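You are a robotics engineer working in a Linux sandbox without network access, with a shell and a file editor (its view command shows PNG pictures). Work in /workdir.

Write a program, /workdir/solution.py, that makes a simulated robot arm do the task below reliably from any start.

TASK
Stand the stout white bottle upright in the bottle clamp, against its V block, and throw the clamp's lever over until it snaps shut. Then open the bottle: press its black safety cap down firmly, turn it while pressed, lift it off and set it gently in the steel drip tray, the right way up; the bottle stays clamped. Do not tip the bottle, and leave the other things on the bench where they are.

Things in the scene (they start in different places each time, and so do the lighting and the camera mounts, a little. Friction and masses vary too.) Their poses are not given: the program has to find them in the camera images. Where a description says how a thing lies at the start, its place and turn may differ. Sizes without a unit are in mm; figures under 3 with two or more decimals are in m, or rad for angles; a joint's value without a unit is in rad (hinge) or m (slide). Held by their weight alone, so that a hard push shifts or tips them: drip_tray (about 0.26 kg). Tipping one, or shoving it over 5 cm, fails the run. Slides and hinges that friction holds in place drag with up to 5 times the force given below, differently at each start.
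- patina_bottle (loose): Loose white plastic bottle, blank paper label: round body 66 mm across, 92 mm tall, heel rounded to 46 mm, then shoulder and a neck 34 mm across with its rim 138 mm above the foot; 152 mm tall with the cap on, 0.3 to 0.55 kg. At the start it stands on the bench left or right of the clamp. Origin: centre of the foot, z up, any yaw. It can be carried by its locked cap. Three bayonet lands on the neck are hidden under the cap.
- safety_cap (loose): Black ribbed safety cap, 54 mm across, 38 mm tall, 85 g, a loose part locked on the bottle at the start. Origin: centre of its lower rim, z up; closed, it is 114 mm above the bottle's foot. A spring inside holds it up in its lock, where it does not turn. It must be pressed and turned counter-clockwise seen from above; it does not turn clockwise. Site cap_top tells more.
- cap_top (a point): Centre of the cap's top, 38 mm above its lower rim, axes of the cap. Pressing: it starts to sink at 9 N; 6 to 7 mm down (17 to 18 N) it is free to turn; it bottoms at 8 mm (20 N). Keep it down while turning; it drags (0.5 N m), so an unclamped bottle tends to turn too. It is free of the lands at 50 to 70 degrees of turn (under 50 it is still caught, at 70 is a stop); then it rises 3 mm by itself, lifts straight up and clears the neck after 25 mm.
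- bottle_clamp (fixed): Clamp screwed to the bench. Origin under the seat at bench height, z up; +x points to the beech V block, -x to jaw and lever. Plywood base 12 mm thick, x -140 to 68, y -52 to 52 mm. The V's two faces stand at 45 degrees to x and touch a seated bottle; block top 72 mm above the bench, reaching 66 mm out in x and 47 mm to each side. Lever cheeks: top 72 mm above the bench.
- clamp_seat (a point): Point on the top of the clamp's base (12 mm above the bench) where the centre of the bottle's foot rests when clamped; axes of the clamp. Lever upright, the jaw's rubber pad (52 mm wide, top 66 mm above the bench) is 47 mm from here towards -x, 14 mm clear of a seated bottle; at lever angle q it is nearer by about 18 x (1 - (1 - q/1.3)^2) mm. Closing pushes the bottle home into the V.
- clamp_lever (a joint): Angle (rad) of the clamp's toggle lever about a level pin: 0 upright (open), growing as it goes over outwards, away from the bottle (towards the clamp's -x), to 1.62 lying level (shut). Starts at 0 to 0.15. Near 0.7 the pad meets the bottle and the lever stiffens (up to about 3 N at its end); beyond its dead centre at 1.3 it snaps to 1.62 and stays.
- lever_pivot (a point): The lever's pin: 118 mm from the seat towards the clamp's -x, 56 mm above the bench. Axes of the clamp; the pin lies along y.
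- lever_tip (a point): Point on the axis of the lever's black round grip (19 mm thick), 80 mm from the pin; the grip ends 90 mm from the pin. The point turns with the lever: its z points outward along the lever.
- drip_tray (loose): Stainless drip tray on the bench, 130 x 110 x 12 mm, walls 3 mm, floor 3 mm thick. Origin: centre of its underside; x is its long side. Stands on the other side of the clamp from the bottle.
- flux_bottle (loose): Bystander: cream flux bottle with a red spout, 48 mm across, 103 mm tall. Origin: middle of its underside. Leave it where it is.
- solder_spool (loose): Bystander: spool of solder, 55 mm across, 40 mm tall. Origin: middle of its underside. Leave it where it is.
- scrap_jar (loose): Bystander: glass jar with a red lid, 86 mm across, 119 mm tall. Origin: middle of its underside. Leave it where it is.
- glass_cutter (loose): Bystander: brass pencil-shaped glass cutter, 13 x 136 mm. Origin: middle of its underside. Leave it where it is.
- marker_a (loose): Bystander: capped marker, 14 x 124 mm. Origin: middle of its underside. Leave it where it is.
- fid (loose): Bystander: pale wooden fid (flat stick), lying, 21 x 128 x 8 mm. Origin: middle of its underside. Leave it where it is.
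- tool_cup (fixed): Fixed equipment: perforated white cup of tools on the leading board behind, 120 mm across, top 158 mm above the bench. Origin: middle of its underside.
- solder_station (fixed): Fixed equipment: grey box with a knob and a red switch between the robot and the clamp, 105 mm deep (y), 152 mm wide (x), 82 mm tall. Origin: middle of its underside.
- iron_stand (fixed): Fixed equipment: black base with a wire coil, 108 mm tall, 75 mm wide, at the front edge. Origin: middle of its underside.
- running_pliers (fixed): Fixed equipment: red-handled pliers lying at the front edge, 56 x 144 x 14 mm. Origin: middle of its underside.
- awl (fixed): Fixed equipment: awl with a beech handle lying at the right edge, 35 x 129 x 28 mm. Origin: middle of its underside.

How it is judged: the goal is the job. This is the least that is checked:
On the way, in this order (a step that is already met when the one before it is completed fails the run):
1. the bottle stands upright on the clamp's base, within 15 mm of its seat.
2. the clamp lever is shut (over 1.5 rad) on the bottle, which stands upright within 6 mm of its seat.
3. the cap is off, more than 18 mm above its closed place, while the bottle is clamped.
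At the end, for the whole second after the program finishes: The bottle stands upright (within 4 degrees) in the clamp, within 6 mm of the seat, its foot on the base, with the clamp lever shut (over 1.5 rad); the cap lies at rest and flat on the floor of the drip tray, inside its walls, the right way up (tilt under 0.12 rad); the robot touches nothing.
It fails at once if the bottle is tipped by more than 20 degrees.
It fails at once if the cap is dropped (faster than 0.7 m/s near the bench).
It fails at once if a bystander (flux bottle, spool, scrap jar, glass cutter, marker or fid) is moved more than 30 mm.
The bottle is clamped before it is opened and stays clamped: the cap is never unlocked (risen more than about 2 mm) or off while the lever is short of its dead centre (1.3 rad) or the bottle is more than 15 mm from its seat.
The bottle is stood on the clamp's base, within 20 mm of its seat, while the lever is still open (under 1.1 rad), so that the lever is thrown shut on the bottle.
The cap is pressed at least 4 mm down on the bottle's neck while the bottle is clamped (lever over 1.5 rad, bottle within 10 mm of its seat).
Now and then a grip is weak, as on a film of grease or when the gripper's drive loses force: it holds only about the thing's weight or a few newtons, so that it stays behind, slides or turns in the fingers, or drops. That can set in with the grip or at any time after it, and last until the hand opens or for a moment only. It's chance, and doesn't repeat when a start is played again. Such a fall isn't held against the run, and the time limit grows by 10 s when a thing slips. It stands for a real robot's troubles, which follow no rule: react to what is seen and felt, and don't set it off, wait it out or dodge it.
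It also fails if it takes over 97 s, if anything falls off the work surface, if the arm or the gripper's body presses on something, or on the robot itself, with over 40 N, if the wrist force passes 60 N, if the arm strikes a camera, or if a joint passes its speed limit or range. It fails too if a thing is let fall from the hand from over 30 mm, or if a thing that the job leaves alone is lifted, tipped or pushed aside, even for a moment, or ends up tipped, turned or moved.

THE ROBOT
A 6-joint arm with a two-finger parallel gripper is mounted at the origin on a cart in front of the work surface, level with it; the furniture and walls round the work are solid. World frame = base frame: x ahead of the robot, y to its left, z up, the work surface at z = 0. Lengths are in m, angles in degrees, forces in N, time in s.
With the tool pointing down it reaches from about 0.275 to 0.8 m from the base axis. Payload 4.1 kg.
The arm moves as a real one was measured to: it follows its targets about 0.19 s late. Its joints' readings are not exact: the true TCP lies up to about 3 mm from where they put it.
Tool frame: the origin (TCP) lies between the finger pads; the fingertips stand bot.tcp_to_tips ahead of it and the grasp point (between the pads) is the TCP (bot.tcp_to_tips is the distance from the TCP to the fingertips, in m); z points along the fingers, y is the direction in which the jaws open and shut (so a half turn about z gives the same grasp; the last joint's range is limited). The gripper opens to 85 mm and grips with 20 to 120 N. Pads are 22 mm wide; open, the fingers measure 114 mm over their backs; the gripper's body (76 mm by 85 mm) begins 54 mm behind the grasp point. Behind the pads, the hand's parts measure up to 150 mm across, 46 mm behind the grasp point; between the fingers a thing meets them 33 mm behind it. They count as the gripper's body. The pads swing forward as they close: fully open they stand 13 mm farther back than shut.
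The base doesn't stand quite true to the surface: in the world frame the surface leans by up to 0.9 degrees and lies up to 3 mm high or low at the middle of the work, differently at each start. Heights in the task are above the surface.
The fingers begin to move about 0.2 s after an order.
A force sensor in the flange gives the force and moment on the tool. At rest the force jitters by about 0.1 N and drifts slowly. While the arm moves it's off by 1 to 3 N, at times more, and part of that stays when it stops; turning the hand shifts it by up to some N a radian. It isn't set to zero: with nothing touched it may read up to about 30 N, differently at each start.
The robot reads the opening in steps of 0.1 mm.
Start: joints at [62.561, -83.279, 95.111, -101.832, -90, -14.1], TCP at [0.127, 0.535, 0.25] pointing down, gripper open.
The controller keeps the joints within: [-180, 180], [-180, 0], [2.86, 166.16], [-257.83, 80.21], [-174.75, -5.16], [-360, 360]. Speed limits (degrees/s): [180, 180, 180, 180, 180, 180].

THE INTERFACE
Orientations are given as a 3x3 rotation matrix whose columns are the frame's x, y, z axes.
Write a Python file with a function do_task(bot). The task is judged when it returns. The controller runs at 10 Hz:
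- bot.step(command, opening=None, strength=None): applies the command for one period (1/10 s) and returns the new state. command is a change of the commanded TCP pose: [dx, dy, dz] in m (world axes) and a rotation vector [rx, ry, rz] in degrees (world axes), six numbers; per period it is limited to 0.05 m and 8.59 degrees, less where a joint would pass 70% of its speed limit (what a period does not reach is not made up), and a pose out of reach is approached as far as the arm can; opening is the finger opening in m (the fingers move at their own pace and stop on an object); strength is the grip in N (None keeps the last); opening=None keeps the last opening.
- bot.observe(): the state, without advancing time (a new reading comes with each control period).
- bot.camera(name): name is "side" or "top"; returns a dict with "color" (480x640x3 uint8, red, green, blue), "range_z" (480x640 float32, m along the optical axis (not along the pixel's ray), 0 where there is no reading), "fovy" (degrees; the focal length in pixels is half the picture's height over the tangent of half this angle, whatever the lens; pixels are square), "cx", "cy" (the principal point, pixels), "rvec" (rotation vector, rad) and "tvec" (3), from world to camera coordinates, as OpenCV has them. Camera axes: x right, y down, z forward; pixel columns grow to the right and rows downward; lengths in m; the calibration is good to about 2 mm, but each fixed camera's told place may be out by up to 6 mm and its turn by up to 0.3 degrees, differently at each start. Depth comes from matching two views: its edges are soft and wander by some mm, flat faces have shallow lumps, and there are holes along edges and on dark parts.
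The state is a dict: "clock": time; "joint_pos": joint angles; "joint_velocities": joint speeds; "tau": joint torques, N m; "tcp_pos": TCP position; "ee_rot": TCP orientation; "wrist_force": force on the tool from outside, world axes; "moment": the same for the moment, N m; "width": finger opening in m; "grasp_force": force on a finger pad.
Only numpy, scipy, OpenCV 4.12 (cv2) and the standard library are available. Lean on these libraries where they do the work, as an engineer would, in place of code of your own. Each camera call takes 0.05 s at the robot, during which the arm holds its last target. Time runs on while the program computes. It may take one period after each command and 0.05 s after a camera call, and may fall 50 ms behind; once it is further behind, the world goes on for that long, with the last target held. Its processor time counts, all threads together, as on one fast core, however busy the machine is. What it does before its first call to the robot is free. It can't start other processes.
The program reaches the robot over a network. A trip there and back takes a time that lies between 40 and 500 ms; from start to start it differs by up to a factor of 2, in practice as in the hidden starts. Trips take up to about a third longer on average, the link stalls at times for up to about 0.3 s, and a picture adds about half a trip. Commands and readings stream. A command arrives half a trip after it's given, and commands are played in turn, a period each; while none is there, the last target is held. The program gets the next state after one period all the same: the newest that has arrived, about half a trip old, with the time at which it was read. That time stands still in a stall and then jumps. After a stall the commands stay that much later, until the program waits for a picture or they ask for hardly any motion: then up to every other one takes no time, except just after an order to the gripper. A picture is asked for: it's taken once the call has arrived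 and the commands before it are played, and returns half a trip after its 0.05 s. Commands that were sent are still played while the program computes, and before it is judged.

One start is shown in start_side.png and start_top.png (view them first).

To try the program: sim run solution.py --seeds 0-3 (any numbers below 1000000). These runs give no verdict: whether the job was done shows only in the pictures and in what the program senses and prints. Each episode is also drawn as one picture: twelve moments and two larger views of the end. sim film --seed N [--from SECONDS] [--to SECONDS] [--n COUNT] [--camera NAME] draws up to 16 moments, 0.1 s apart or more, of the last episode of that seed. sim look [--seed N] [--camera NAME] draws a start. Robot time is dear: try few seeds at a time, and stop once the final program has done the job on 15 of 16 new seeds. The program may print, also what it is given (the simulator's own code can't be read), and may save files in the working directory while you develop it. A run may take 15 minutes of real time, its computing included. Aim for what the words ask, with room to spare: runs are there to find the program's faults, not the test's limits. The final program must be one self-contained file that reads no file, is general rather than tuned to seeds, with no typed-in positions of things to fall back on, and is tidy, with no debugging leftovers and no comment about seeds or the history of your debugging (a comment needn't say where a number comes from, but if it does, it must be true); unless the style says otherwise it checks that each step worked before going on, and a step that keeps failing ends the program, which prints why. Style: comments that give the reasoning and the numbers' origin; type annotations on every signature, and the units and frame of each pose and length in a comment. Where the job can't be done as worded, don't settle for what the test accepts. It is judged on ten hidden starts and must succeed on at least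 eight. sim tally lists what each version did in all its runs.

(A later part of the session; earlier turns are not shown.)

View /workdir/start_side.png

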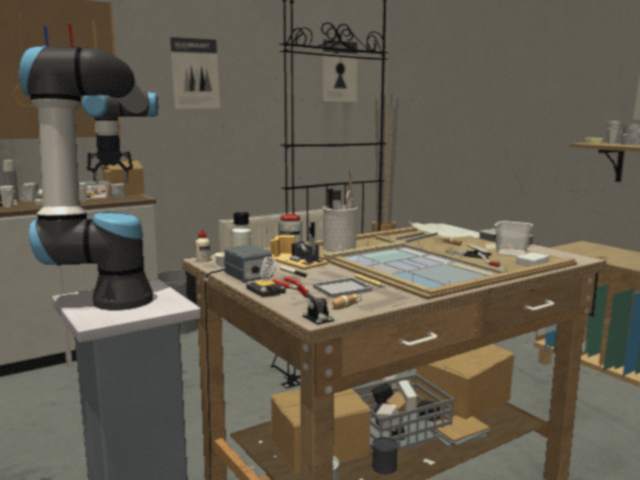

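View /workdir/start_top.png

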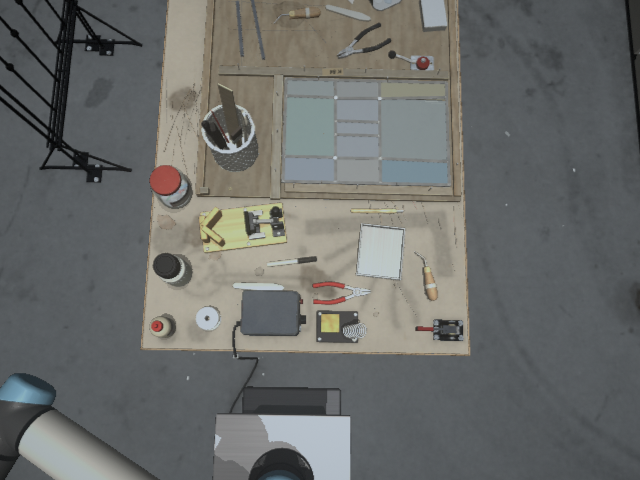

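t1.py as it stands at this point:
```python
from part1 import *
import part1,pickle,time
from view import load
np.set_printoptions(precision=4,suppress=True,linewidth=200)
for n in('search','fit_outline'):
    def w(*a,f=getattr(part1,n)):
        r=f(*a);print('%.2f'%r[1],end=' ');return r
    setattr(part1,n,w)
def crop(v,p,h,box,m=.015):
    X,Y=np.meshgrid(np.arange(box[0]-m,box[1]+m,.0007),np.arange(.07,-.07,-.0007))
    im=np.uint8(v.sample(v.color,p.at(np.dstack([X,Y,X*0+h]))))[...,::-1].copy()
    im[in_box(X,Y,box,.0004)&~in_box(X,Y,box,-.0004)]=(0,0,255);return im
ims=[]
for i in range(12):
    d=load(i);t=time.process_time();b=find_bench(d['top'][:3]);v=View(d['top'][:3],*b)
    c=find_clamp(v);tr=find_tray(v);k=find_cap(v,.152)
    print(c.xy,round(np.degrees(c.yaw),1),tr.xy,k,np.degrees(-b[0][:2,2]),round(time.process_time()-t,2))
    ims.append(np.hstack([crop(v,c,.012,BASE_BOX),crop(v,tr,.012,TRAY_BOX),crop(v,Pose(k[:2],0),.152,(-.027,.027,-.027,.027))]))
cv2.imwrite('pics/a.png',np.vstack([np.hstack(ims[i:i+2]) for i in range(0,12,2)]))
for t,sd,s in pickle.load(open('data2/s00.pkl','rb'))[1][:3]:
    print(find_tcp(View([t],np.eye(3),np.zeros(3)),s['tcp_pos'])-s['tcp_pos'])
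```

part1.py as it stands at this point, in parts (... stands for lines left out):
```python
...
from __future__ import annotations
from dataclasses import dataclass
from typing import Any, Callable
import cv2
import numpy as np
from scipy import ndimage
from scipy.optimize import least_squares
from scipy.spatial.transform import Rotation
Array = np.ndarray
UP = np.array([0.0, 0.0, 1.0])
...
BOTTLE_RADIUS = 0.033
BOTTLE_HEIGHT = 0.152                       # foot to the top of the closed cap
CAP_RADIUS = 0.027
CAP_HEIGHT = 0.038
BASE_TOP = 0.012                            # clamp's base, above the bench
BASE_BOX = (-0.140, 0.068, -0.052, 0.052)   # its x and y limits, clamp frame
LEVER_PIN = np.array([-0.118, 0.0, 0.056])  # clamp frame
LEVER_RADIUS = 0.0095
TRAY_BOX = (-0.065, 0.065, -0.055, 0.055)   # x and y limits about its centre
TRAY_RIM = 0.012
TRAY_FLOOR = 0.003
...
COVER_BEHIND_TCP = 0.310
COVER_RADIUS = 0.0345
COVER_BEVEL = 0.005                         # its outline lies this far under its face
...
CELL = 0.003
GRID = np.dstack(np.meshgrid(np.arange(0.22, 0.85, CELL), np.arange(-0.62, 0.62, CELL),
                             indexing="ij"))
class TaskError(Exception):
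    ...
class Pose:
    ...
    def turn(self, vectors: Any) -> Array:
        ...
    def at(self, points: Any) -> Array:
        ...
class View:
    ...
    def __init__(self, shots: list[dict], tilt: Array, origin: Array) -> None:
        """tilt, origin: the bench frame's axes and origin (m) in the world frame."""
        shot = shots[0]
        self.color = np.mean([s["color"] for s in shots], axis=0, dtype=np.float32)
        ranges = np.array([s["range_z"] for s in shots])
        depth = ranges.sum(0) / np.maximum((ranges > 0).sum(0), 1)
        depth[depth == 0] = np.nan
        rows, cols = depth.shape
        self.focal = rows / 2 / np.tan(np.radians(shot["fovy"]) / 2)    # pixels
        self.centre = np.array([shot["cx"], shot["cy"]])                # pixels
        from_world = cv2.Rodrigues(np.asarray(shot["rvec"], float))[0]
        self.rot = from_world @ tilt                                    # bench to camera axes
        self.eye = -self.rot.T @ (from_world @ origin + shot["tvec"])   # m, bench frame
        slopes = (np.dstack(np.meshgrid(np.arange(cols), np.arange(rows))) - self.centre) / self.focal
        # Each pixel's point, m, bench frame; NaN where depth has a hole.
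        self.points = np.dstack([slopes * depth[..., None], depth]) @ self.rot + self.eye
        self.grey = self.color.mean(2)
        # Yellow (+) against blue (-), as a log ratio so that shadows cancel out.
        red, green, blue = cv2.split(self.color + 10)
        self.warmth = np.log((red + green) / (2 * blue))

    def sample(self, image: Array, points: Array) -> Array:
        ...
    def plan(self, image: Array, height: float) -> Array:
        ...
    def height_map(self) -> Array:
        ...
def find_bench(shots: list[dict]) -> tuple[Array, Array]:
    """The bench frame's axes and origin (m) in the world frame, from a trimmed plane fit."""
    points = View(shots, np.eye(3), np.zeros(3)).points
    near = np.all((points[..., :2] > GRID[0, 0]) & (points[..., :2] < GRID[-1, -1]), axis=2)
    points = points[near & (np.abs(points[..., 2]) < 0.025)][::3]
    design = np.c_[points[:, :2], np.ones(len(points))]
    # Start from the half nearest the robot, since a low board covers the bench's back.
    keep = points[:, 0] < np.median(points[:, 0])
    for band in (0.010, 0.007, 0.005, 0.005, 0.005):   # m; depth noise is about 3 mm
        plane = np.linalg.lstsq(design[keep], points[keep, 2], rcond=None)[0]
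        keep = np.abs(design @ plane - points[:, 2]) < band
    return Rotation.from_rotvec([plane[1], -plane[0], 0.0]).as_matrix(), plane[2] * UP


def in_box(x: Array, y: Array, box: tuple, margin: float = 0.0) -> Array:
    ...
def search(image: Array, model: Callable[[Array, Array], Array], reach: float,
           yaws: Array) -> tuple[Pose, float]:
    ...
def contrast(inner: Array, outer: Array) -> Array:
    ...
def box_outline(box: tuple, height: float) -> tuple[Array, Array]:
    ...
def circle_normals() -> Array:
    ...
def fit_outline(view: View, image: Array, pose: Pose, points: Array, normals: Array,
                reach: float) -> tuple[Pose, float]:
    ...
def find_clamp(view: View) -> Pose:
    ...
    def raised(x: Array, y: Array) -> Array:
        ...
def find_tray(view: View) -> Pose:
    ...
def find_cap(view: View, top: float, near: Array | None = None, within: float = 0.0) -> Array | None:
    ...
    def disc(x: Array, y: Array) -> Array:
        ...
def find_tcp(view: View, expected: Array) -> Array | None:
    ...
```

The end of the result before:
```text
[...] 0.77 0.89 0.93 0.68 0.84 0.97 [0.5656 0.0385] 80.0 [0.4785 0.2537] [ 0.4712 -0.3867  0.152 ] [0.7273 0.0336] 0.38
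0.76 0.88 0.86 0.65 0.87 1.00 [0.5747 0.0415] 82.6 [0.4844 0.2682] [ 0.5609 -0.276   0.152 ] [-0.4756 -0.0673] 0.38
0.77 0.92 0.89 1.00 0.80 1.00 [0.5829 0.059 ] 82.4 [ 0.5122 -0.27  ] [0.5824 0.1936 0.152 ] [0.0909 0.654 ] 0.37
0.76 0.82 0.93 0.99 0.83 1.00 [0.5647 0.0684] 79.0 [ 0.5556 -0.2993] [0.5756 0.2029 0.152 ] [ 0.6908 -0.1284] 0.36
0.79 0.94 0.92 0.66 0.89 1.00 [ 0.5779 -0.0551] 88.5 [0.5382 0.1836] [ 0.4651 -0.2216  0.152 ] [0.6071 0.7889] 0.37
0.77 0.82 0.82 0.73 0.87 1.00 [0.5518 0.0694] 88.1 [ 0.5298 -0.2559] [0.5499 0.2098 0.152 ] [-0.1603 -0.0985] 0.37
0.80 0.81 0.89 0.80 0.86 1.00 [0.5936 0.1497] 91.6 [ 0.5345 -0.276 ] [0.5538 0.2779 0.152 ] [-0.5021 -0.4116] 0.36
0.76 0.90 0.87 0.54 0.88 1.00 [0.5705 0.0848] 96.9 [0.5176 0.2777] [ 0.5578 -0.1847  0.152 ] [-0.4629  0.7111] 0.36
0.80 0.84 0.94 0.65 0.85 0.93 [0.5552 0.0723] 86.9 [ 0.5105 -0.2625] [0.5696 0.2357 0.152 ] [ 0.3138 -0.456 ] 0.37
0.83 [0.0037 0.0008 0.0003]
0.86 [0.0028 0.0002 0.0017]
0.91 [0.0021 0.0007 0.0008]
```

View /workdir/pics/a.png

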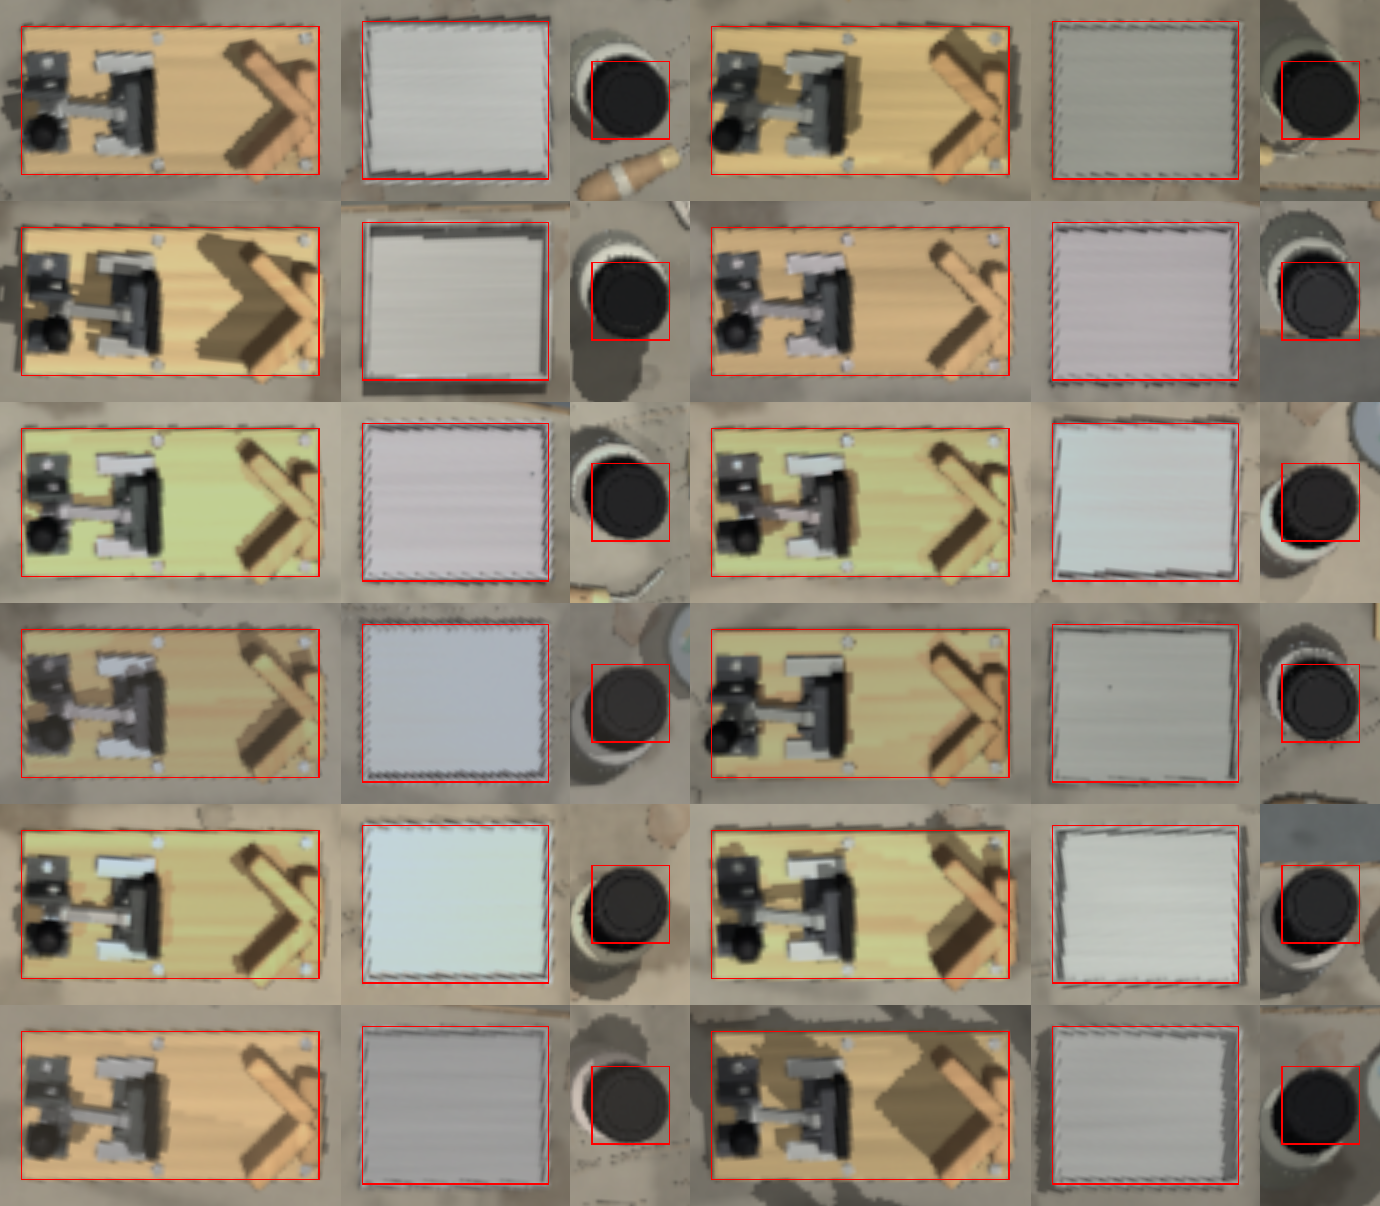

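```bash
cd /workdir; python3 - <<'E'
s=open('part1.py').read()
a=s.index('    points = View(shots, np.eye(3)');b=s.index('    return Rotation.from_rotvec([plane[1]')
s=s[:a]+'''    points = ndimage.correlate(View(shots, np.eye(3), np.zeros(3)).points, np.ones((3, 3, 1)) / 9)[::3, ::3]
    near = np.all((points[..., :2] > GRID[0, 0]) & (points[..., :2] < GRID[-1, -1]), axis=2)
    points = points[near & (np.abs(points[..., 2]) < 0.025)]
    design = np.c_[points[:, :2], np.ones(len(points))]
    # Start from the half nearest the robot, since a low board covers the bench's back.
    keep = points[:, 0] < np.median(points[:, 0])
    for _ in range(10):
        plane = np.linalg.lstsq(design[keep], points[keep, 2], rcond=None)[0]
        above = points[:, 2] - design @ plane
        keep = (above > -0.005) & (above < 0.003)   # m; tighter above, where the clutter is
'''+s[b:]
open('part1.py','w').write(s)
E
python3 t1.py | cut -c 30-
cat > part2.py <<'E'

# ---------------------------------------------------------------- moving

PERIOD = 0.1          # s, one command
OPEN = 0.085          # m, the widest opening
TRAVEL_Z = 0.22       # m, TCP height at which the fingertips clear the clamped bottle by 35 mm
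GRIP_DEPTH = 0.020    # m, TCP under the cap's top: the pads then cover nearly all its side


class Arm:
    """The robot, its hand pointing straight at the bench, moved in the bench frame."""

    def __init__(self, bot: Any, tilt: Array, origin: Array) -> None:
        """tilt, origin: the bench frame's axes and origin (m) in the world frame."""
        self.bot, self.tilt, self.origin = bot, tilt, origin
        self.state = bot.observe()
        self.shift = np.zeros(3)   # m, the TCP as the camera has it less as the joints have it
        self.zero = np.zeros(4)    # the wrist sensor's offset, as in `wrench`
        self.target = self.tcp     # m, the commanded TCP
        hand = tilt.T @ self.state["ee_rot"]
        self.yaw = float(np.arctan2(hand[1, 0], hand[0, 0]))   # rad, commanded heading of the tool's x
        upright = tilt @ Rotation.from_euler("xz", [np.pi, self.yaw]).as_matrix()
        square_up = Rotation.from_matrix(upright @ self.state["ee_rot"].T).as_rotvec(degrees=True)
        self.state = bot.step(np.r_[np.zeros(3), square_up], opening=OPEN)

    @property
    def tcp(self) -> Array:
        """The measured TCP, m, bench frame."""
        return (self.state["tcp_pos"] - self.origin) @ self.tilt + self.shift

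    @property
    def wrench(self) -> Array:
        """Force on the hand (N, bench axes) and moment about the vertical (N m), since `tare`."""
        return np.r_[self.state["wrist_force"] @ self.tilt, self.state["moment"] @ self.tilt[:, 2]] - self.zero

    def step(self, move: Any = (0.0, 0.0, 0.0), turn: float = 0.0) -> None:
        """One period: shift the target by `move` (m, bench axes) and `turn` (rad about z)."""
        self.target = self.target + move
        self.yaw += turn
        self.state = self.bot.step(np.r_[self.tilt @ move, self.tilt[:, 2] * np.degrees(turn)])

    def feel(self, periods: int = 3) -> Array:
        """Hold still and return the mean wrench."""
        readings = []
        for _ in range(periods):
            self.step()
            readings.append(self.wrench)
        return np.mean(readings, axis=0)

    def tare(self) -> None:
        """Take the present wrench as zero."""
        self.zero = self.zero + self.feel()

    def settle(self) -> None:
        """Wait for the lagging arm to come to rest at its target."""
        for _ in range(15):
            self.step()
            still = np.abs(self.state["joint_velocities"]).max() < 0.6   # degrees/s, above the noise
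            if still and np.linalg.norm(self.tcp - self.target) < 0.002:
                return
        if np.linalg.norm(self.tcp - self.target) > 0.01:
            raise TaskError("the arm does not reach its target")

    def move(self, *path: Array, yaw: float | None = None, speed: float = 0.3,
             stop: Callable[[], bool] = lambda: False) -> bool:
        """Go smoothly through TCP points (m, bench frame) at up to `speed` m/s, ending at `yaw`.

        Returns False at once if `stop` says so on the way.
        """
        points = np.array([self.target, *path])
        along = np.r_[0.0, np.cumsum(np.linalg.norm(np.diff(points, axis=0), axis=1) + 1e-9)]
        turn = 0.0 if yaw is None else yaw - self.yaw
        # 1.2 rad/s leaves the last joint room under the controller's limit of 2.2 rad/s.
        count = int(np.ceil(max(along[-1] / speed, abs(turn) / 1.2) / PERIOD))
        shares = np.clip(np.arange(-2, count + 3) / count, 0, 1)
        poses = np.c_[np.transpose([np.interp(shares * along[-1], along, p) for p in points.T]), shares * turn]
        # A running mean over 0.5 s ramps the speed and rounds the corners.
        for change in np.diff(ndimage.uniform_filter1d(poses, 5, axis=0, mode="nearest"), axis=0):
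            self.step(change[:3], change[3])
            if stop():
                return False
        self.settle()
        return not stop()

    def travel(self, xy: Array, yaw: float | None = None) -> None:
        """Take the empty hand over everything to `xy` (m, bench frame), ending at TRAVEL_Z."""
        self.move(np.r_[self.target[:2], max(self.target[2], TRAVEL_Z)], np.r_[xy[:2], TRAVEL_Z], yaw=yaw)

    def fingers(self, opening: float, strength: float | None = None) -> float:
        """Order an opening (m) and a grip (N), wait for the fingers to stop and return their width."""
        self.state = self.bot.step(np.zeros(6), opening=opening, strength=strength)
        ordered = self.state["clock"]
        for _ in range(25):
            before = self.state
            self.step()
            # The fingers start 0.2 s late, and a stalled link repeats the last state.
            fresh = self.state["clock"] > max(before["clock"], ordered + 0.45)
            if fresh and abs(self.state["width"] - before["width"]) < 0.0003:
                break
        return self.state["width"]

    def look(self, count: int = 1) -> View:
        """The mean of `count` pictures from the top camera."""
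        return View([self.bot.camera("top") for _ in range(count)], self.tilt, self.origin)

    def look_at(self, xy: Array) -> View:
        """Swing the arm out of the top camera's line to `xy` (m, bench frame) and look."""
        heading = np.arctan2(xy[1], xy[0]) + np.radians(42)   # the forearm trails on the hand's right
        self.travel(0.46 * np.array([np.cos(heading), np.sin(heading)]))
        return self.look(2)

    def calibrate(self) -> None:
        """Make the arm's positions agree with the camera's round the present place."""
        for _ in range(3):
            seen = find_tcp(self.look(), self.tcp)
            if seen is not None:
                error = seen - self.tcp
                self.shift = self.shift + error
                self.target = self.target + error
                return
        raise TaskError("the top camera does not see the wrist")

    def touch_down(self, lowest: float, force: float) -> bool:
        """Creep down until the hand is borne up by `force` N more; False if TCP z passes `lowest` m."""
        free = self.feel()[2]
        while self.target[2] > lowest:
            self.step(-0.0006 * UP)   # with the lag, the target overruns by under 2 mm
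            if self.wrench[2] - free > force:
                self.step((self.tcp[2] - self.target[2]) * UP)
                self.settle()
                return True
        return False

E
cat > part3.py <<'E'

def lever_push_point(clamp, q, tips):
    along = np.array([-np.sin(q), 0.0, np.cos(q)])
    back = np.array([np.cos(q), 0.0, np.sin(q)])
    return clamp.at(LEVER_PIN + 0.072 * along + LEVER_RADIUS * back + [0.011, 0.0, tips])

def do_task(bot):
    def say(*a): print(round(bot.observe()['clock'],1),*a)
    shots = [bot.camera("top") for _ in range(3)]
    bench = find_bench(shots); view = View(shots, *bench)
    clamp, tray, cap = find_clamp(view), find_tray(view), find_cap(view, BOTTLE_HEIGHT)
    arm = Arm(bot, *bench)
    arm.travel(cap, clamp.yaw); arm.calibrate(); say('cal',arm.shift)
    arm.move(cap - GRIP_DEPTH*UP, speed=.15); arm.tare(); say('grip')
    arm.fingers(0,80); say('lift')
    arm.move(arm.target+.012*UP, speed=.03); say(arm.feel())
    s=clamp.at([-.006,0,.31])
    arm.move(np.r_[cap[:2],.31],s,speed=.2); arm.calibrate(); say('cal',arm.shift)
    arm.move(s); arm.move(np.r_[s[:2],.152],speed=.08); say('down')
    say(arm.touch_down(.135,2.5),arm.tcp)
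    arm.fingers(OPEN); p=lever_push_point(clamp,-.2,.019)
    arm.travel(p); arm.fingers(0,40); arm.move(p,speed=.15); arm.tare(); say('lever')
    arm.move(*[lever_push_point(clamp,q,.019) for q in np.linspace(-.1,1.52,18)],speed=.05,stop=lambda:np.linalg.norm(arm.wrench[:3])>25)
    say(arm.touch_down(.075,4),arm.tcp)
    v=arm.look_at(clamp.xy); cap=find_cap(v,.164); say(cap,clamp.xy)
    arm.fingers(OPEN); arm.travel(cap,clamp.yaw-.6); arm.calibrate(); say('cal',arm.shift)
    arm.move(cap - GRIP_DEPTH*UP, speed=.15); arm.tare(); say('grip')
    arm.fingers(0,80); arm.feel()
    for i in range(30):
        arm.step(-.0004*UP)
        if arm.wrench[2]>20: break
    arm.feel(5); say('turn')
    for i in range(26): arm.step(turn=np.radians(2.5))
    arm.feel(5); say('lift')
    say(arm.move(arm.target+.05*UP,speed=.02,stop=lambda:arm.wrench[2]<-8))
    arm.travel(tray.xy); arm.calibrate(); say('cal',arm.shift)
    arm.move(np.r_[tray.xy,.03],speed=.2); say(arm.touch_down(.012,2.5),arm.tcp)
    arm.fingers(.075); v=arm.look_at(tray.xy); say(find_cap(v,.041,tray.xy,.08),tray.xy)
E
cat > wrap.py <<'E'

_do=do_task
def do_task(bot):
    import pickle,os
    np.set_printoptions(precision=4,suppress=True)
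    log=[];pics=[]
    class B:
        tcp_to_tips=bot.tcp_to_tips
        def observe(s): return bot.observe()
        def camera(s,n):
            c=bot.camera(n);pics.append((n,bot.observe(),c));return c
        def step(s,c,opening=None,strength=None):
            import sys
            f=sys._getframe(1);names=[]
            while f and f.f_code.co_name!='do_task': names.append(f.f_code.co_name);f=f.f_back
            r=bot.step(c,opening=opening,strength=strength);log.append((np.array(c),opening,r,'/'.join(n for n in names[::-1] if n!='step')));return r
    try: _do(B())
    finally:
        n='logs/%08x.pkl'%(hash(float(pics[0][2]['tvec'][0]))&0xffffffff);pickle.dump((log,pics),open(n,'wb'));print(n)
E
cat > show.py <<'E'
import pickle,sys,numpy as np
log,_=pickle.load(open(sys.argv[1],'rb'));a,b=map(float,sys.argv[2:4]);k=int(sys.argv[4]) if len(sys.argv)>4 else 1
p=_[0][1]['tcp_pos'].copy()
f=lambda v,t:' '.join(t%x for x in v)
for i,(c,o,s,n) in enumerate(log):
    p+=c[:3]
    if a<=s['clock']<=b and i%k==0: print('%.1f'%s['clock'],f(s['tcp_pos']*1e3,'%.1f'),'|',f((p-s['tcp_pos'])*1e3,'%.1f'),'| %.0f |'%np.degrees(np.arctan2(s['ee_rot'][1,0],s['ee_rot'][0,0])),f(s['wrist_force'],'%.1f'),'|',f(s['moment'],'%.2f'),'| %.1f %.0f'%(s['width']*1e3,s['grasp_force']),n[-28:])
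E
mkdir -p logs; cat part1.py part2.py part3.py wrap.py > dev.py; sim run dev.py --seeds 0
```

```text
 [ 0.5668 -0.0286] 79.8 [0.5375 0.2473] [ 0.4966 -0.2378  0.152 ] [0.0001 0.4242] 0.4
 [ 0.5752 -0.0185] 95.1 [0.4903 0.2492] [ 0.5616 -0.336   0.152 ] [-0.8358  0.142 ] 0.38
 [0.5413 0.1204] 94.5 [0.5523 0.2777] [ 0.4266 -0.263   0.152 ] [0.1901 0.7294] 0.37
 [0.5657 0.0385] 80.0 [0.4787 0.2541] [ 0.4715 -0.387   0.152 ] [ 0.7701 -0.0122] 0.38
 [0.5748 0.0415] 82.7 [0.4845 0.2682] [ 0.5608 -0.2762  0.152 ] [-0.5568 -0.1087] 0.38
 [0.5831 0.059 ] 82.5 [ 0.5124 -0.2702] [0.5822 0.194  0.152 ] [-0.088   0.7364] 0.37
 [0.5648 0.0684] 79.1 [ 0.5557 -0.3003] [0.5734 0.2037 0.152 ] [-0.5173 -0.0104] 0.38
 [ 0.578  -0.0551] 88.5 [0.5383 0.1837] [ 0.465  -0.2218  0.152 ] [0.5542 0.7634] 0.37
 [0.5519 0.0695] 88.2 [ 0.5299 -0.2561] [0.5497 0.21   0.152 ] [-0.2602 -0.0448] 0.37
 [0.5937 0.1498] 91.7 [ 0.5347 -0.2762] [0.5537 0.2781 0.152 ] [-0.5909 -0.3746] 0.38
 [0.5706 0.0849] 97.0 [0.5177 0.2778] [ 0.5579 -0.1848  0.152 ] [-0.521   0.7206] 0.38
 [0.5553 0.0723] 86.9 [ 0.5105 -0.2626] [0.5696 0.2359 0.152 ] [ 0.2288 -0.4132] 0.38



seed 0: ran (57.93 s, 0.53 s of it while the program computed)
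  peaks (forces smoothed over 0.04 s; joint_speed as a share of its limit): {'wrist_N': 28.27, 'joint_speed': 0.29}
  printed:
    5.0 cal [0.0022 0.0007 0.0014]
    6.8 grip
    7.5 lift
    9.0 [-0.2629 -0.1086 -5.8778  0.0023]
    12.0 cal [0.003  0.0002 0.0023]
    15.5 down
    17.4 True [ 0.5659 -0.0345  0.1453]
    22.3 lever
    27.1 True [ 0.5354 -0.2043  0.0847]
    30.9 [ 0.5679 -0.0291  0.164 ] [ 0.5668 -0.0286]
    34.4 cal [ 0.0033 -0.0001  0.0011]
    36.1 grip
    39.7 turn
    42.8 lift
    46.1 True
    48.4 cal [0.0037 0.0006 0.0008]
    52.7 True [0.5383 0.2475 0.0216]
    56.5 [0.5389 0.2456 0.041 ] [0.5375 0.2473]
    logs/6b918930.pkl
seed 0 drawn, picture: /workdir/pics/film_14_0.png
1 run
```

View /workdir/pics/film_14_0.png

```bash
cd /workdir; L=logs/6b918930.pkl; python3 show.py $L 6.5 9; echo; python3 show.py $L 16.2 18.2; echo; python3 show.py $L 22.2 27.4 2; echo; python3 show.py $L 36 45.5 2; echo;  python3 show.py $L 51.4 53.2
```

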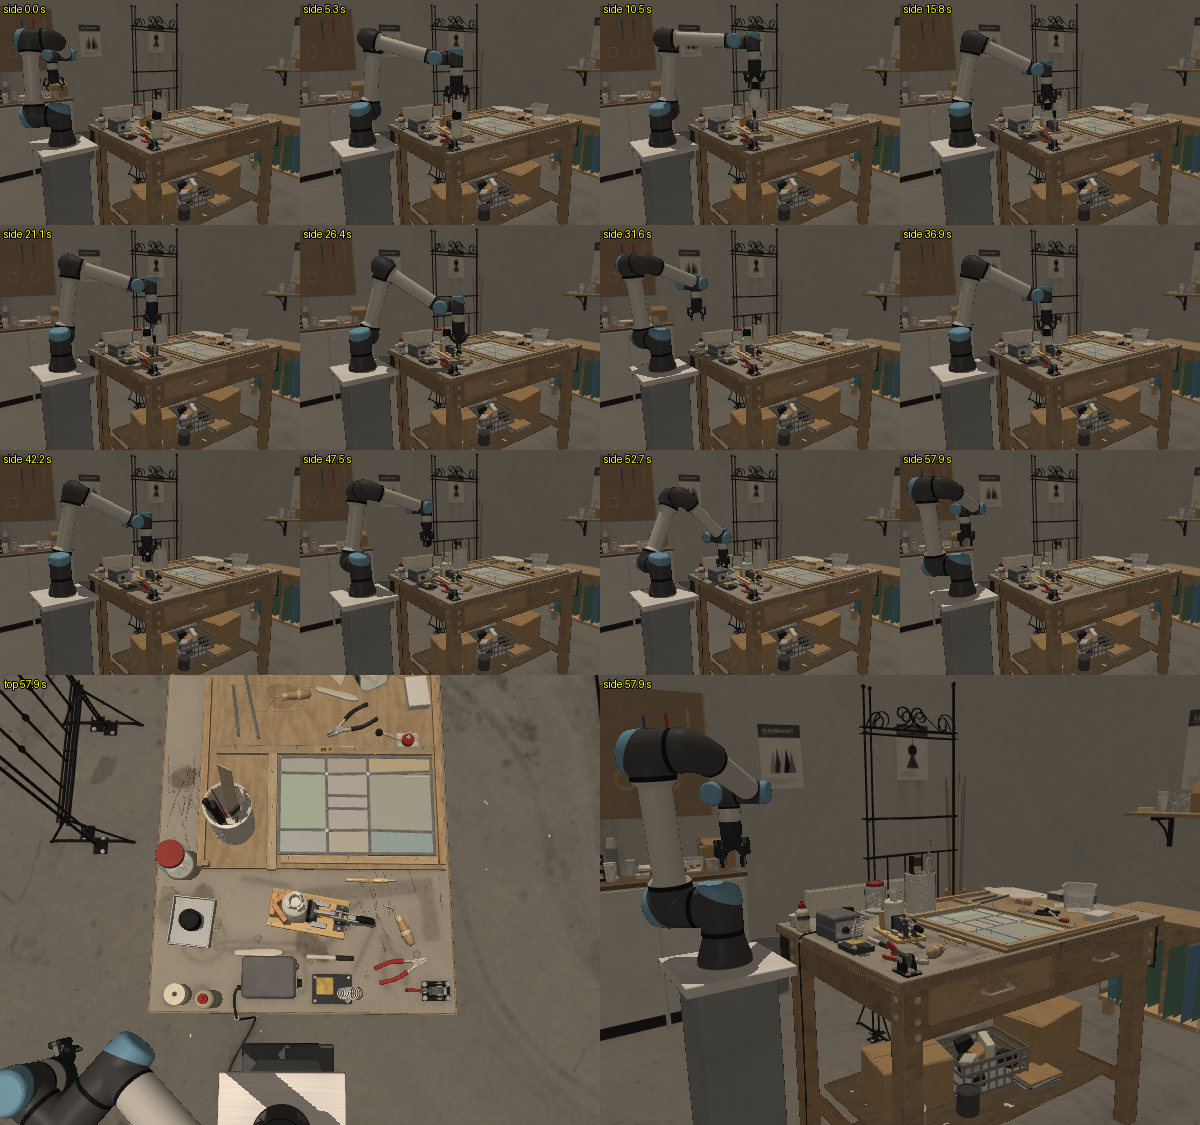

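```text
6.6 494.4 -239.4 130.1 | 0.0 -0.0 -0.0 | 80 | 5.2 10.3 -17.1 | 0.29 -0.34 -0.11 | 85.0 0 tare/feel
6.7 494.4 -239.4 130.1 | -0.0 -0.0 -0.0 | 80 | 5.2 10.7 -16.8 | 0.30 -0.33 -0.12 | 85.0 0 tare/feel
6.8 494.4 -239.4 130.1 | -0.0 0.0 -0.0 | 80 | 5.2 10.6 -16.8 | 0.28 -0.32 -0.12 | 85.0 0 tare/feel
6.9 494.4 -239.4 130.1 | -0.0 0.0 -0.0 | 80 | 4.9 10.6 -17.0 | 0.30 -0.34 -0.11 | 85.0 0 fingers
7.0 494.4 -239.4 130.1 | -0.0 -0.0 0.0 | 80 | 5.2 10.7 -17.0 | 0.29 -0.34 -0.12 | 85.0 0 fingers
7.1 494.4 -239.4 130.1 | -0.0 -0.0 0.0 | 80 | 5.3 10.6 -17.2 | 0.28 -0.36 -0.11 | 82.6 0 fingers
7.2 494.4 -239.4 130.1 | -0.0 0.0 -0.0 | 80 | 5.2 10.7 -16.8 | 0.30 -0.34 -0.12 | 69.3 0 fingers
7.3 494.4 -239.4 130.1 | -0.0 -0.0 -0.0 | 80 | 5.2 10.7 -16.3 | 0.34 -0.27 -0.12 | 54.9 0 fingers
7.4 494.4 -239.5 130.4 | -0.1 0.1 -0.3 | 80 | 3.4 10.9 -12.1 | 0.47 0.23 -0.14 | 52.8 82 fingers
7.5 494.4 -239.5 130.4 | -0.0 0.1 -0.3 | 80 | 3.4 10.7 -12.1 | 0.47 0.21 -0.13 | 52.8 82 fingers
7.6 494.4 -239.5 130.4 | -0.0 0.1 0.2 | 80 | 3.5 10.8 -12.2 | 0.48 0.20 -0.14 | 52.8 82 move
7.7 494.4 -239.5 130.4 | -0.0 0.1 1.1 | 80 | 3.5 11.0 -13.3 | 0.45 0.19 -0.13 | 52.8 83 move
7.8 494.3 -239.4 130.5 | 0.1 -0.0 2.4 | 80 | 4.5 10.6 -18.8 | 0.29 -0.09 -0.12 | 52.8 84 move
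7.9 494.1 -239.2 130.8 | 0.2 -0.2 4.1 | 80 | 5.5 10.3 -22.4 | 0.26 -0.34 -0.12 | 52.8 84 move
8.0 494.1 -239.2 131.9 | 0.2 -0.2 5.3 | 80 | 5.1 10.4 -22.7 | 0.27 -0.34 -0.11 | 52.8 84 move
8.1 494.1 -239.2 133.6 | 0.2 -0.2 5.6 | 80 | 5.5 10.7 -23.0 | 0.28 -0.35 -0.12 | 52.8 84 move
8.2 494.2 -239.3 135.6 | 0.2 -0.2 5.1 | 80 | 5.1 10.5 -22.8 | 0.27 -0.36 -0.11 | 52.8 84 move
8.3 494.2 -239.3 137.5 | 0.2 -0.2 4.1 | 80 | 5.3 10.3 -22.6 | 0.27 -0.32 -0.11 | 52.8 84 move
8.4 494.2 -239.3 139.3 | 0.2 -0.2 2.8 | 80 | 4.8 9.9 -22.6 | 0.25 -0.33 -0.10 | 52.8 84 move
8.5 494.2 -239.3 140.4 | 0.2 -0.2 1.7 | 80 | 4.8 10.5 -22.4 | 0.26 -0.32 -0.11 | 52.8 84 move/settle
8.6 494.2 -239.3 141.1 | 0.2 -0.2 1.0 | 80 | 5.1 10.6 -22.5 | 0.27 -0.33 -0.11 | 52.8 84 move/settle
8.7 494.2 -239.3 141.4 | 0.2 -0.2 0.6 | 80 | 4.8 10.3 -23.0 | 0.28 -0.33 -0.10 | 52.8 84 move/settle
8.8 494.2 -239.3 141.6 | 0.2 -0.2 0.5 | 80 | 5.1 10.6 -22.7 | 0.27 -0.32 -0.11 | 52.8 84 feel
8.9 494.2 -239.3 141.6 | 0.2 -0.2 0.5 | 80 | 5.0 10.4 -23.0 | 0.27 -0.32 -0.12 | 52.8 84 feel
9.0 494.2 -239.3 141.6 | 0.2 -0.2 0.5 | 80 | 4.8 10.4 -22.7 | 0.27 -0.34 -0.11 | 52.8 84 feel

16.2 562.4 -35.7 149.3 | 0.3 -0.1 -1.0 | 80 | 4.9 10.2 -22.0 | 0.27 -0.33 -0.11 | 52.8 84 touch_down
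16.3 562.4 -35.7 148.8 | 0.3 -0.1 -1.1 | 80 | 4.8 10.2 -22.0 | 0.27 -0.31 -0.11 | 52.8 84 touch_down
16.4 562.4 -35.7 148.4 | 0.3 -0.1 -1.3 | 80 | 4.3 10.2 -22.0 | 0.28 -0.30 -0.10 | 52.8 84 touch_down
16.5 562.4 -35.7 147.6 | 0.3 -0.1 -1.1 | 80 | 5.0 10.5 -22.2 | 0.28 -0.34 -0.12 | 52.8 84 touch_down
16.6 562.4 -35.7 147.0 | 0.3 -0.1 -1.1 | 80 | 4.9 10.9 -22.1 | 0.27 -0.32 -0.11 | 52.8 84 touch_down
16.7 562.4 -35.7 146.4 | 0.3 -0.1 -1.1 | 80 | 4.9 10.7 -22.2 | 0.29 -0.32 -0.12 | 52.8 84 touch_down
16.8 562.4 -35.7 145.8 | 0.3 -0.1 -1.1 | 80 | 5.3 10.7 -22.4 | 0.28 -0.33 -0.11 | 52.8 84 touch_down
16.9 562.4 -35.7 145.2 | 0.3 -0.1 -1.1 | 80 | 5.0 10.3 -22.4 | 0.27 -0.33 -0.11 | 52.8 84 touch_down
17.0 562.4 -35.7 144.6 | 0.3 -0.1 -1.1 | 80 | 4.8 10.1 -21.7 | 0.27 -0.32 -0.11 | 52.8 84 touch_down
17.1 562.5 -35.7 144.2 | 0.2 -0.1 -1.3 | 80 | 3.8 11.3 -15.7 | 0.46 0.17 -0.12 | 52.8 85 touch_down
17.2 562.7 -35.7 144.0 | 0.0 -0.0 0.2 | 80 | 2.6 11.2 -10.5 | 0.55 0.48 -0.11 | 52.8 85 touch_down
17.4 562.8 -35.7 144.0 | -0.1 -0.0 0.2 | 80 | 2.5 11.1 -9.6 | 0.55 0.50 -0.11 | 52.8 85 touch_down/settle
17.4 562.7 -35.7 144.1 | -0.0 -0.0 0.1 | 80 | 2.7 10.8 -13.4 | 0.49 0.40 -0.12 | 52.8 85 fingers
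17.5 562.6 -35.7 144.1 | 0.1 -0.0 0.1 | 80 | 3.1 10.5 -14.8 | 0.46 0.30 -0.11 | 52.8 85 fingers
17.6 562.6 -35.7 144.1 | 0.1 -0.1 0.1 | 80 | 5.1 10.3 -20.4 | 0.30 -0.39 -0.12 | 54.1 3 fingers
17.7 562.7 -35.7 144.2 | 0.0 -0.0 0.0 | 80 | 4.6 10.0 -17.3 | 0.27 -0.32 -0.12 | 68.1 0 fingers
17.8 562.7 -35.8 144.2 | -0.0 0.0 0.0 | 80 | 4.7 10.3 -17.4 | 0.27 -0.31 -0.11 | 81.5 0 fingers
17.9 562.7 -35.7 144.2 | -0.0 -0.0 -0.0 | 80 | 4.7 10.0 -17.4 | 0.26 -0.32 -0.10 | 85.0 0 fingers
18.0 562.7 -35.7 144.2 | -0.0 0.0 -0.0 | 80 | 4.8 10.2 -17.4 | 0.27 -0.32 -0.11 | 85.0 0 fingers
18.1 562.7 -35.7 144.2 | -0.0 -0.0 5.1 | 80 | 4.8 10.0 -17.1 | 0.27 -0.31 -0.11 | 85.0 0 travel/move

22.3 549.0 -111.9 141.8 | 0.0 0.0 -0.0 | 80 | 5.2 10.9 -16.7 | 0.28 -0.33 -0.11 | 0.0 0 tare/feel
22.5 548.9 -112.0 141.8 | -0.5 -2.7 0.7 | 80 | 5.2 10.6 -16.8 | 0.30 -0.34 -0.12 | 0.0 0 move
22.7 548.6 -113.9 142.3 | -1.3 -7.5 1.6 | 80 | 5.2 10.8 -17.0 | 0.31 -0.34 -0.12 | 0.0 0 move
22.9 547.6 -119.5 143.5 | -2.1 -11.7 1.6 | 80 | 4.9 11.5 -17.1 | 0.31 -0.33 -0.12 | 0.0 0 move
23.1 546.1 -128.0 144.7 | -2.4 -12.9 0.2 | 80 | 5.6 12.4 -17.9 | 0.64 -0.46 -0.11 | 0.0 1 move
23.3 544.4 -137.6 144.9 | -2.4 -13.0 -1.5 | 80 | 6.3 12.4 -18.1 | 0.65 -0.58 -0.11 | 0.0 1 move
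23.5 542.6 -147.3 143.7 | -2.3 -12.7 -3.3 | 80 | 6.2 12.6 -17.8 | 0.65 -0.53 -0.12 | 0.0 1 move
23.7 541.0 -156.6 141.3 | -2.2 -12.2 -5.0 | 80 | 5.8 13.3 -17.6 | 0.90 -0.52 -0.12 | 0.0 1 move
23.9 539.3 -165.6 137.5 | -2.1 -11.4 -6.6 | 80 | 6.7 13.5 -17.5 | 0.92 -0.57 -0.13 | 0.0 1 move
24.1 538.4 -170.6 134.8 | -2.6 -13.8 -10.3 | 80 | 5.8 13.0 -18.4 | 0.86 -0.54 -0.12 | 0.0 1 move
24.4 536.9 -179.3 128.5 | -2.2 -11.7 -11.5 | 80 | 7.3 15.3 -16.7 | 1.61 -0.84 -0.10 | 0.0 2 move
24.6 536.4 -182.4 125.7 | -2.6 -14.0 -17.0 | 80 | 6.6 16.9 -16.0 | 1.86 -0.73 -0.11 | 0.0 2 move
24.7 535.3 -188.0 119.6 | -2.4 -12.6 -19.8 | 80 | 5.3 16.0 -15.5 | 1.82 -0.70 -0.09 | 0.0 2 move
24.9 534.3 -193.9 111.8 | -1.9 -9.6 -20.4 | 80 | 6.1 14.9 -15.9 | 1.33 -0.59 -0.11 | 0.0 1 move
25.1 533.3 -199.0 102.8 | -1.2 -5.8 -16.2 | 80 | 5.2 11.3 -16.7 | 0.51 -0.40 -0.12 | 0.0 0 move
25.3 532.6 -202.4 94.5 | -0.5 -2.6 -8.9 | 80 | 4.4 10.8 -17.1 | 0.30 -0.32 -0.11 | 0.0 0 move/settle
25.5 532.2 -204.2 88.5 | -0.1 -0.8 -2.9 | 80 | 4.9 10.4 -16.7 | 0.28 -0.31 -0.13 | 0.0 0 move/settle
25.7 532.1 -204.9 86.0 | -0.0 -0.1 -0.4 | 80 | 5.1 10.8 -16.2 | 0.28 -0.33 -0.12 | 0.0 0 move/settle
25.9 532.1 -205.0 85.6 | -0.0 -0.0 -0.1 | 80 | 5.0 10.7 -16.2 | 0.29 -0.31 -0.11 | 0.0 0 touch_down/feel
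26.1 532.1 -205.0 85.6 | -0.0 0.0 -0.0 | 80 | 5.0 10.5 -16.3 | 0.29 -0.32 -0.11 | 0.0 0 touch_down/feel
26.3 532.1 -205.0 85.6 | -0.0 0.0 -1.2 | 80 | 5.0 10.3 -16.3 | 0.29 -0.32 -0.11 | 0.0 0 touch_down
26.5 532.1 -205.0 84.8 | -0.0 0.0 -1.6 | 80 | 4.9 10.6 -16.2 | 0.29 -0.32 -0.10 | 0.0 0 touch_down
26.7 532.1 -205.0 83.6 | -0.0 0.0 -1.6 | 80 | 4.6 10.2 -16.8 | 0.28 -0.31 -0.11 | 0.0 0 touch_down
26.9 532.2 -205.0 82.7 | -0.1 0.1 -1.9 | 80 | 3.5 10.9 -12.0 | 0.54 0.04 -0.09 | -0.0 2 touch_down
27.1 532.4 -205.1 82.2 | -0.3 0.1 0.5 | 80 | -2.0 14.2 1.2 | 1.51 1.54 -0.07 | -0.0 9 touch_down/settle
27.3 532.3 -205.0 82.5 | -0.2 -0.1 17.4 | 80 | 0.9 12.9 -7.5 | 0.99 0.81 -0.08 | -0.0 5 look_at/travel/move

36.1 564.6 -30.0 143.9 | -0.0 0.0 0.0 | 45 | 7.7 8.9 -16.6 | 0.16 -0.35 -0.11 | 85.0 0 tare/feel
36.3 564.6 -30.0 143.9 | 0.0 -0.0 0.0 | 45 | 7.7 9.0 -16.5 | 0.16 -0.35 -0.10 | 85.0 0 fingers
36.5 564.6 -30.0 143.9 | -0.0 -0.0 0.0 | 45 | 7.7 8.8 -16.5 | 0.16 -0.34 -0.11 | 69.3 0 fingers
36.7 564.3 -29.7 144.1 | 0.3 -0.4 -0.2 | 45 | -0.0 12.6 -10.0 | 1.21 1.65 0.01 | 52.8 82 fingers
36.9 564.3 -29.6 144.1 | 0.3 -0.4 -0.2 | 45 | 0.3 12.5 -10.0 | 1.19 1.63 0.02 | 52.8 82 feel
37.1 564.3 -29.6 144.1 | 0.3 -0.4 -0.2 | 45 | 0.1 12.4 -10.0 | 1.20 1.62 0.02 | 52.8 82 feel
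37.3 564.3 -29.7 144.1 | 0.3 -0.4 -0.9 | 45 | -0.1 12.5 -9.0 | 1.21 1.72 0.02 | 52.8 82 
37.5 564.4 -29.7 143.8 | 0.2 -0.3 -1.5 | 45 | -2.3 12.6 -3.4 | 1.29 2.28 0.02 | 52.8 82 
37.7 564.5 -29.7 143.2 | 0.2 -0.3 -1.7 | 45 | -2.6 12.6 -2.8 | 1.27 2.37 0.05 | 52.8 83 
37.9 564.5 -29.7 142.5 | 0.1 -0.3 -1.7 | 45 | -3.0 12.3 -1.6 | 1.28 2.47 0.05 | 52.8 83 
38.1 564.5 -29.7 141.7 | 0.1 -0.3 -1.8 | 45 | -3.4 12.6 -0.9 | 1.29 2.52 0.08 | 52.8 83 
38.3 564.5 -29.7 141.0 | 0.1 -0.3 -1.9 | 45 | -2.9 12.4 -0.4 | 1.29 2.59 0.10 | 52.8 83 
38.5 564.5 -29.7 140.3 | 0.1 -0.3 -1.9 | 45 | -3.5 12.4 0.9 | 1.31 2.70 0.11 | 52.8 83 
38.7 564.5 -29.7 139.5 | 0.1 -0.3 -1.9 | 45 | -3.8 13.1 1.7 | 1.34 2.77 0.15 | 52.8 83 
38.9 564.6 -29.7 138.8 | 0.0 -0.3 -2.0 | 45 | -4.0 12.7 2.3 | 1.34 2.86 0.15 | 52.8 83 
39.1 564.6 -29.7 138.0 | 0.0 -0.2 -2.1 | 45 | -4.7 13.7 3.2 | 1.39 2.98 0.15 | 52.8 83 
39.3 564.6 -29.7 137.3 | 0.0 -0.2 -1.8 | 45 | -5.2 13.4 4.6 | 1.41 3.12 0.16 | 52.8 83 feel
39.5 564.6 -29.7 136.8 | -0.0 -0.2 -1.3 | 45 | -5.5 13.5 5.1 | 1.42 3.19 0.16 | 52.8 83 feel
39.7 564.6 -29.7 136.8 | -0.0 -0.2 -1.2 | 45 | -5.7 13.5 5.5 | 1.43 3.22 0.15 | 52.8 83 feel
39.9 564.6 -29.7 136.8 | -0.0 -0.2 -1.2 | 46 | -4.6 13.3 5.2 | 1.38 2.94 0.05 | 52.8 84 
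40.1 565.0 -29.8 136.8 | -0.4 -0.2 -1.3 | 49 | 0.8 12.7 1.4 | 1.21 1.33 -0.19 | 52.8 83 
40.3 565.2 -29.8 136.9 | -0.6 -0.2 -1.4 | 54 | 3.1 14.3 1.2 | 1.38 0.79 -0.24 | 52.8 83 
40.5 565.3 -29.7 137.0 | -0.7 -0.2 -1.4 | 59 | 4.1 14.5 1.4 | 1.57 0.44 -0.25 | 52.8 83 
40.7 565.3 -29.6 137.0 | -0.7 -0.4 -1.4 | 64 | 4.3 15.6 1.8 | 1.90 0.32 -0.33 | 52.8 83 
40.9 565.3 -29.5 136.9 | -0.7 -0.4 -1.4 | 69 | 2.9 16.6 1.7 | 1.94 0.59 -0.35 | 52.8 83 
41.1 565.2 -29.6 136.9 | -0.6 -0.4 -1.4 | 74 | 2.1 16.3 1.4 | 1.87 0.70 -0.32 | 52.8 83 
41.3 565.2 -29.6 136.9 | -0.6 -0.3 -1.4 | 79 | 2.3 15.8 1.3 | 1.72 0.68 -0.30 | 52.8 83 
41.5 565.3 -29.7 137.0 | -0.7 -0.3 -1.4 | 84 | 1.6 15.9 0.6 | 1.67 0.51 -0.27 | 52.8 83 
41.7 565.3 -29.7 137.0 | -0.7 -0.3 -1.5 | 89 | 2.1 15.7 0.8 | 1.73 0.38 -0.28 | 52.8 83 
41.9 565.4 -29.7 137.0 | -0.8 -0.3 -1.5 | 94 | 2.0 15.1 1.3 | 1.77 0.33 -0.29 | 52.8 83 
42.1 565.4 -29.6 137.0 | -0.8 -0.3 -1.4 | 99 | 1.5 16.1 0.9 | 1.87 0.35 -0.30 | 52.8 83 
42.3 565.4 -29.6 137.0 | -0.7 -0.3 -1.4 | 104 | 0.9 15.5 1.3 | 1.82 0.39 -0.29 | 52.8 83 
42.5 565.4 -29.6 137.0 | -0.8 -0.3 -1.5 | 109 | 0.5 15.6 1.6 | 1.78 0.36 -0.28 | 52.8 83 feel
42.7 565.4 -29.6 137.0 | -0.8 -0.3 -1.5 | 110 | 0.7 15.6 1.1 | 1.81 0.32 -0.29 | 52.8 83 feel
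42.9 565.4 -29.6 137.0 | -0.8 -0.3 -1.1 | 110 | 0.7 15.9 1.0 | 1.83 0.31 -0.30 | 52.8 83 move
43.1 565.3 -29.6 137.2 | -0.7 -0.3 0.6 | 110 | 1.1 15.7 -0.7 | 1.75 0.17 -0.25 | 52.8 83 move
43.3 565.3 -29.6 138.6 | -0.7 -0.4 2.7 | 110 | 1.8 15.1 -2.4 | 1.74 0.08 -0.26 | 52.8 83 move
43.5 565.2 -29.6 141.4 | -0.6 -0.4 3.8 | 110 | 1.7 15.5 -6.3 | 1.67 -0.08 -0.23 | 52.8 83 move
43.7 565.0 -29.6 144.8 | -0.4 -0.4 4.2 | 110 | 2.6 14.7 -10.6 | 1.56 -0.27 -0.19 | 52.8 82 move
43.9 564.9 -29.6 147.7 | -0.3 -0.4 5.2 | 110 | 3.4 14.0 -14.4 | 1.46 -0.46 -0.17 | 52.8 83 move
44.1 564.5 -29.8 151.3 | 0.1 -0.3 5.4 | 110 | 1.3 11.2 -19.4 | 0.79 -0.00 -0.11 | 52.8 84 move
44.3 564.5 -29.9 154.7 | 0.1 -0.3 5.8 | 110 | 1.0 11.9 -19.5 | 0.79 -0.04 -0.10 | 52.8 84 move
44.5 564.5 -29.9 158.3 | 0.1 -0.2 6.1 | 110 | 1.6 11.7 -19.6 | 0.69 -0.09 -0.08 | 52.8 84 move
44.7 564.6 -30.1 162.2 | 0.0 -0.1 6.0 | 110 | 1.8 10.1 -18.7 | 0.36 -0.24 -0.09 | 52.8 84 move
44.9 564.6 -30.2 166.1 | 0.0 -0.1 6.0 | 110 | 2.5 10.4 -18.7 | 0.35 -0.26 -0.10 | 52.8 84 move
45.1 564.6 -30.2 170.0 | 0.0 -0.1 6.0 | 110 | 1.7 9.5 -19.0 | 0.34 -0.25 -0.08 | 52.8 84 move
45.3 564.6 -30.2 173.8 | 0.0 -0.1 6.0 | 110 | 1.7 10.5 -18.9 | 0.36 -0.23 -0.09 | 52.8 84 move

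51.4 533.7 246.5 29.6 | 0.0 0.0 -2.1 | 110 | 2.0 10.4 -18.0 | 0.36 -0.24 -0.11 | 52.8 84 touch_down
51.5 533.7 246.5 29.1 | 0.0 0.0 -2.2 | 110 | 2.4 10.7 -17.9 | 0.37 -0.24 -0.10 | 52.8 84 touch_down
51.6 533.7 246.5 28.5 | 0.1 0.0 -2.2 | 110 | 2.5 10.5 -17.6 | 0.36 -0.25 -0.10 | 52.8 84 touch_down
51.7 533.7 246.5 27.8 | 0.1 0.0 -2.1 | 110 | 2.2 10.1 -17.7 | 0.34 -0.25 -0.09 | 52.8 84 touch_down
51.8 533.7 246.5 27.3 | 0.1 0.0 -2.2 | 110 | 2.5 9.8 -17.8 | 0.36 -0.25 -0.09 | 52.8 84 touch_down
51.9 533.7 246.5 26.7 | 0.1 0.0 -2.2 | 110 | 2.0 9.9 -18.0 | 0.34 -0.23 -0.09 | 52.8 84 touch_down
52.0 533.7 246.5 26.1 | 0.1 0.0 -2.2 | 110 | 2.0 9.5 -17.8 | 0.34 -0.24 -0.10 | 52.8 84 touch_down
52.1 533.7 246.5 25.4 | 0.0 0.0 -2.1 | 110 | 1.8 9.8 -18.2 | 0.34 -0.23 -0.10 | 52.8 84 touch_down
52.2 533.7 246.5 24.9 | 0.1 0.0 -2.2 | 110 | 2.1 9.9 -18.5 | 0.34 -0.23 -0.09 | 52.8 84 touch_down
52.3 533.7 246.5 24.3 | 0.1 0.0 -2.2 | 110 | 1.8 9.5 -18.0 | 0.33 -0.22 -0.10 | 52.8 84 touch_down
52.4 534.0 246.6 24.1 | -0.2 -0.0 -2.6 | 110 | -1.0 8.6 -7.4 | 0.13 0.74 -0.08 | 52.8 85 touch_down
52.5 534.2 246.6 24.0 | -0.4 -0.1 0.1 | 110 | -2.6 8.3 0.2 | -0.04 1.43 -0.06 | 52.8 86 touch_down
52.6 534.4 246.7 23.9 | -0.7 -0.2 0.2 | 110 | -4.5 7.7 7.8 | -0.20 2.08 -0.07 | 52.8 86 touch_down/settle
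52.7 534.6 246.7 23.9 | -0.8 -0.2 0.2 | 110 | -3.4 8.1 5.7 | -0.09 1.76 -0.08 | 52.8 87 touch_down/settle
52.8 534.5 246.7 24.1 | -0.7 -0.2 -0.1 | 110 | 4.1 10.3 -11.4 | 0.53 -0.54 -0.10 | 52.8 84 fingers
52.9 534.2 246.6 24.2 | -0.4 -0.1 -0.1 | 110 | 3.3 9.8 -14.2 | 0.41 -0.43 -0.10 | 52.8 84 fingers
53.0 534.0 246.6 24.2 | -0.3 -0.1 -0.2 | 110 | 2.4 9.8 -17.6 | 0.33 -0.26 -0.09 | 53.3 45 fingers
53.1 533.8 246.5 24.0 | -0.0 -0.0 0.0 | 110 | 2.2 10.0 -17.2 | 0.34 -0.24 -0.08 | 66.9 0 fingers
```

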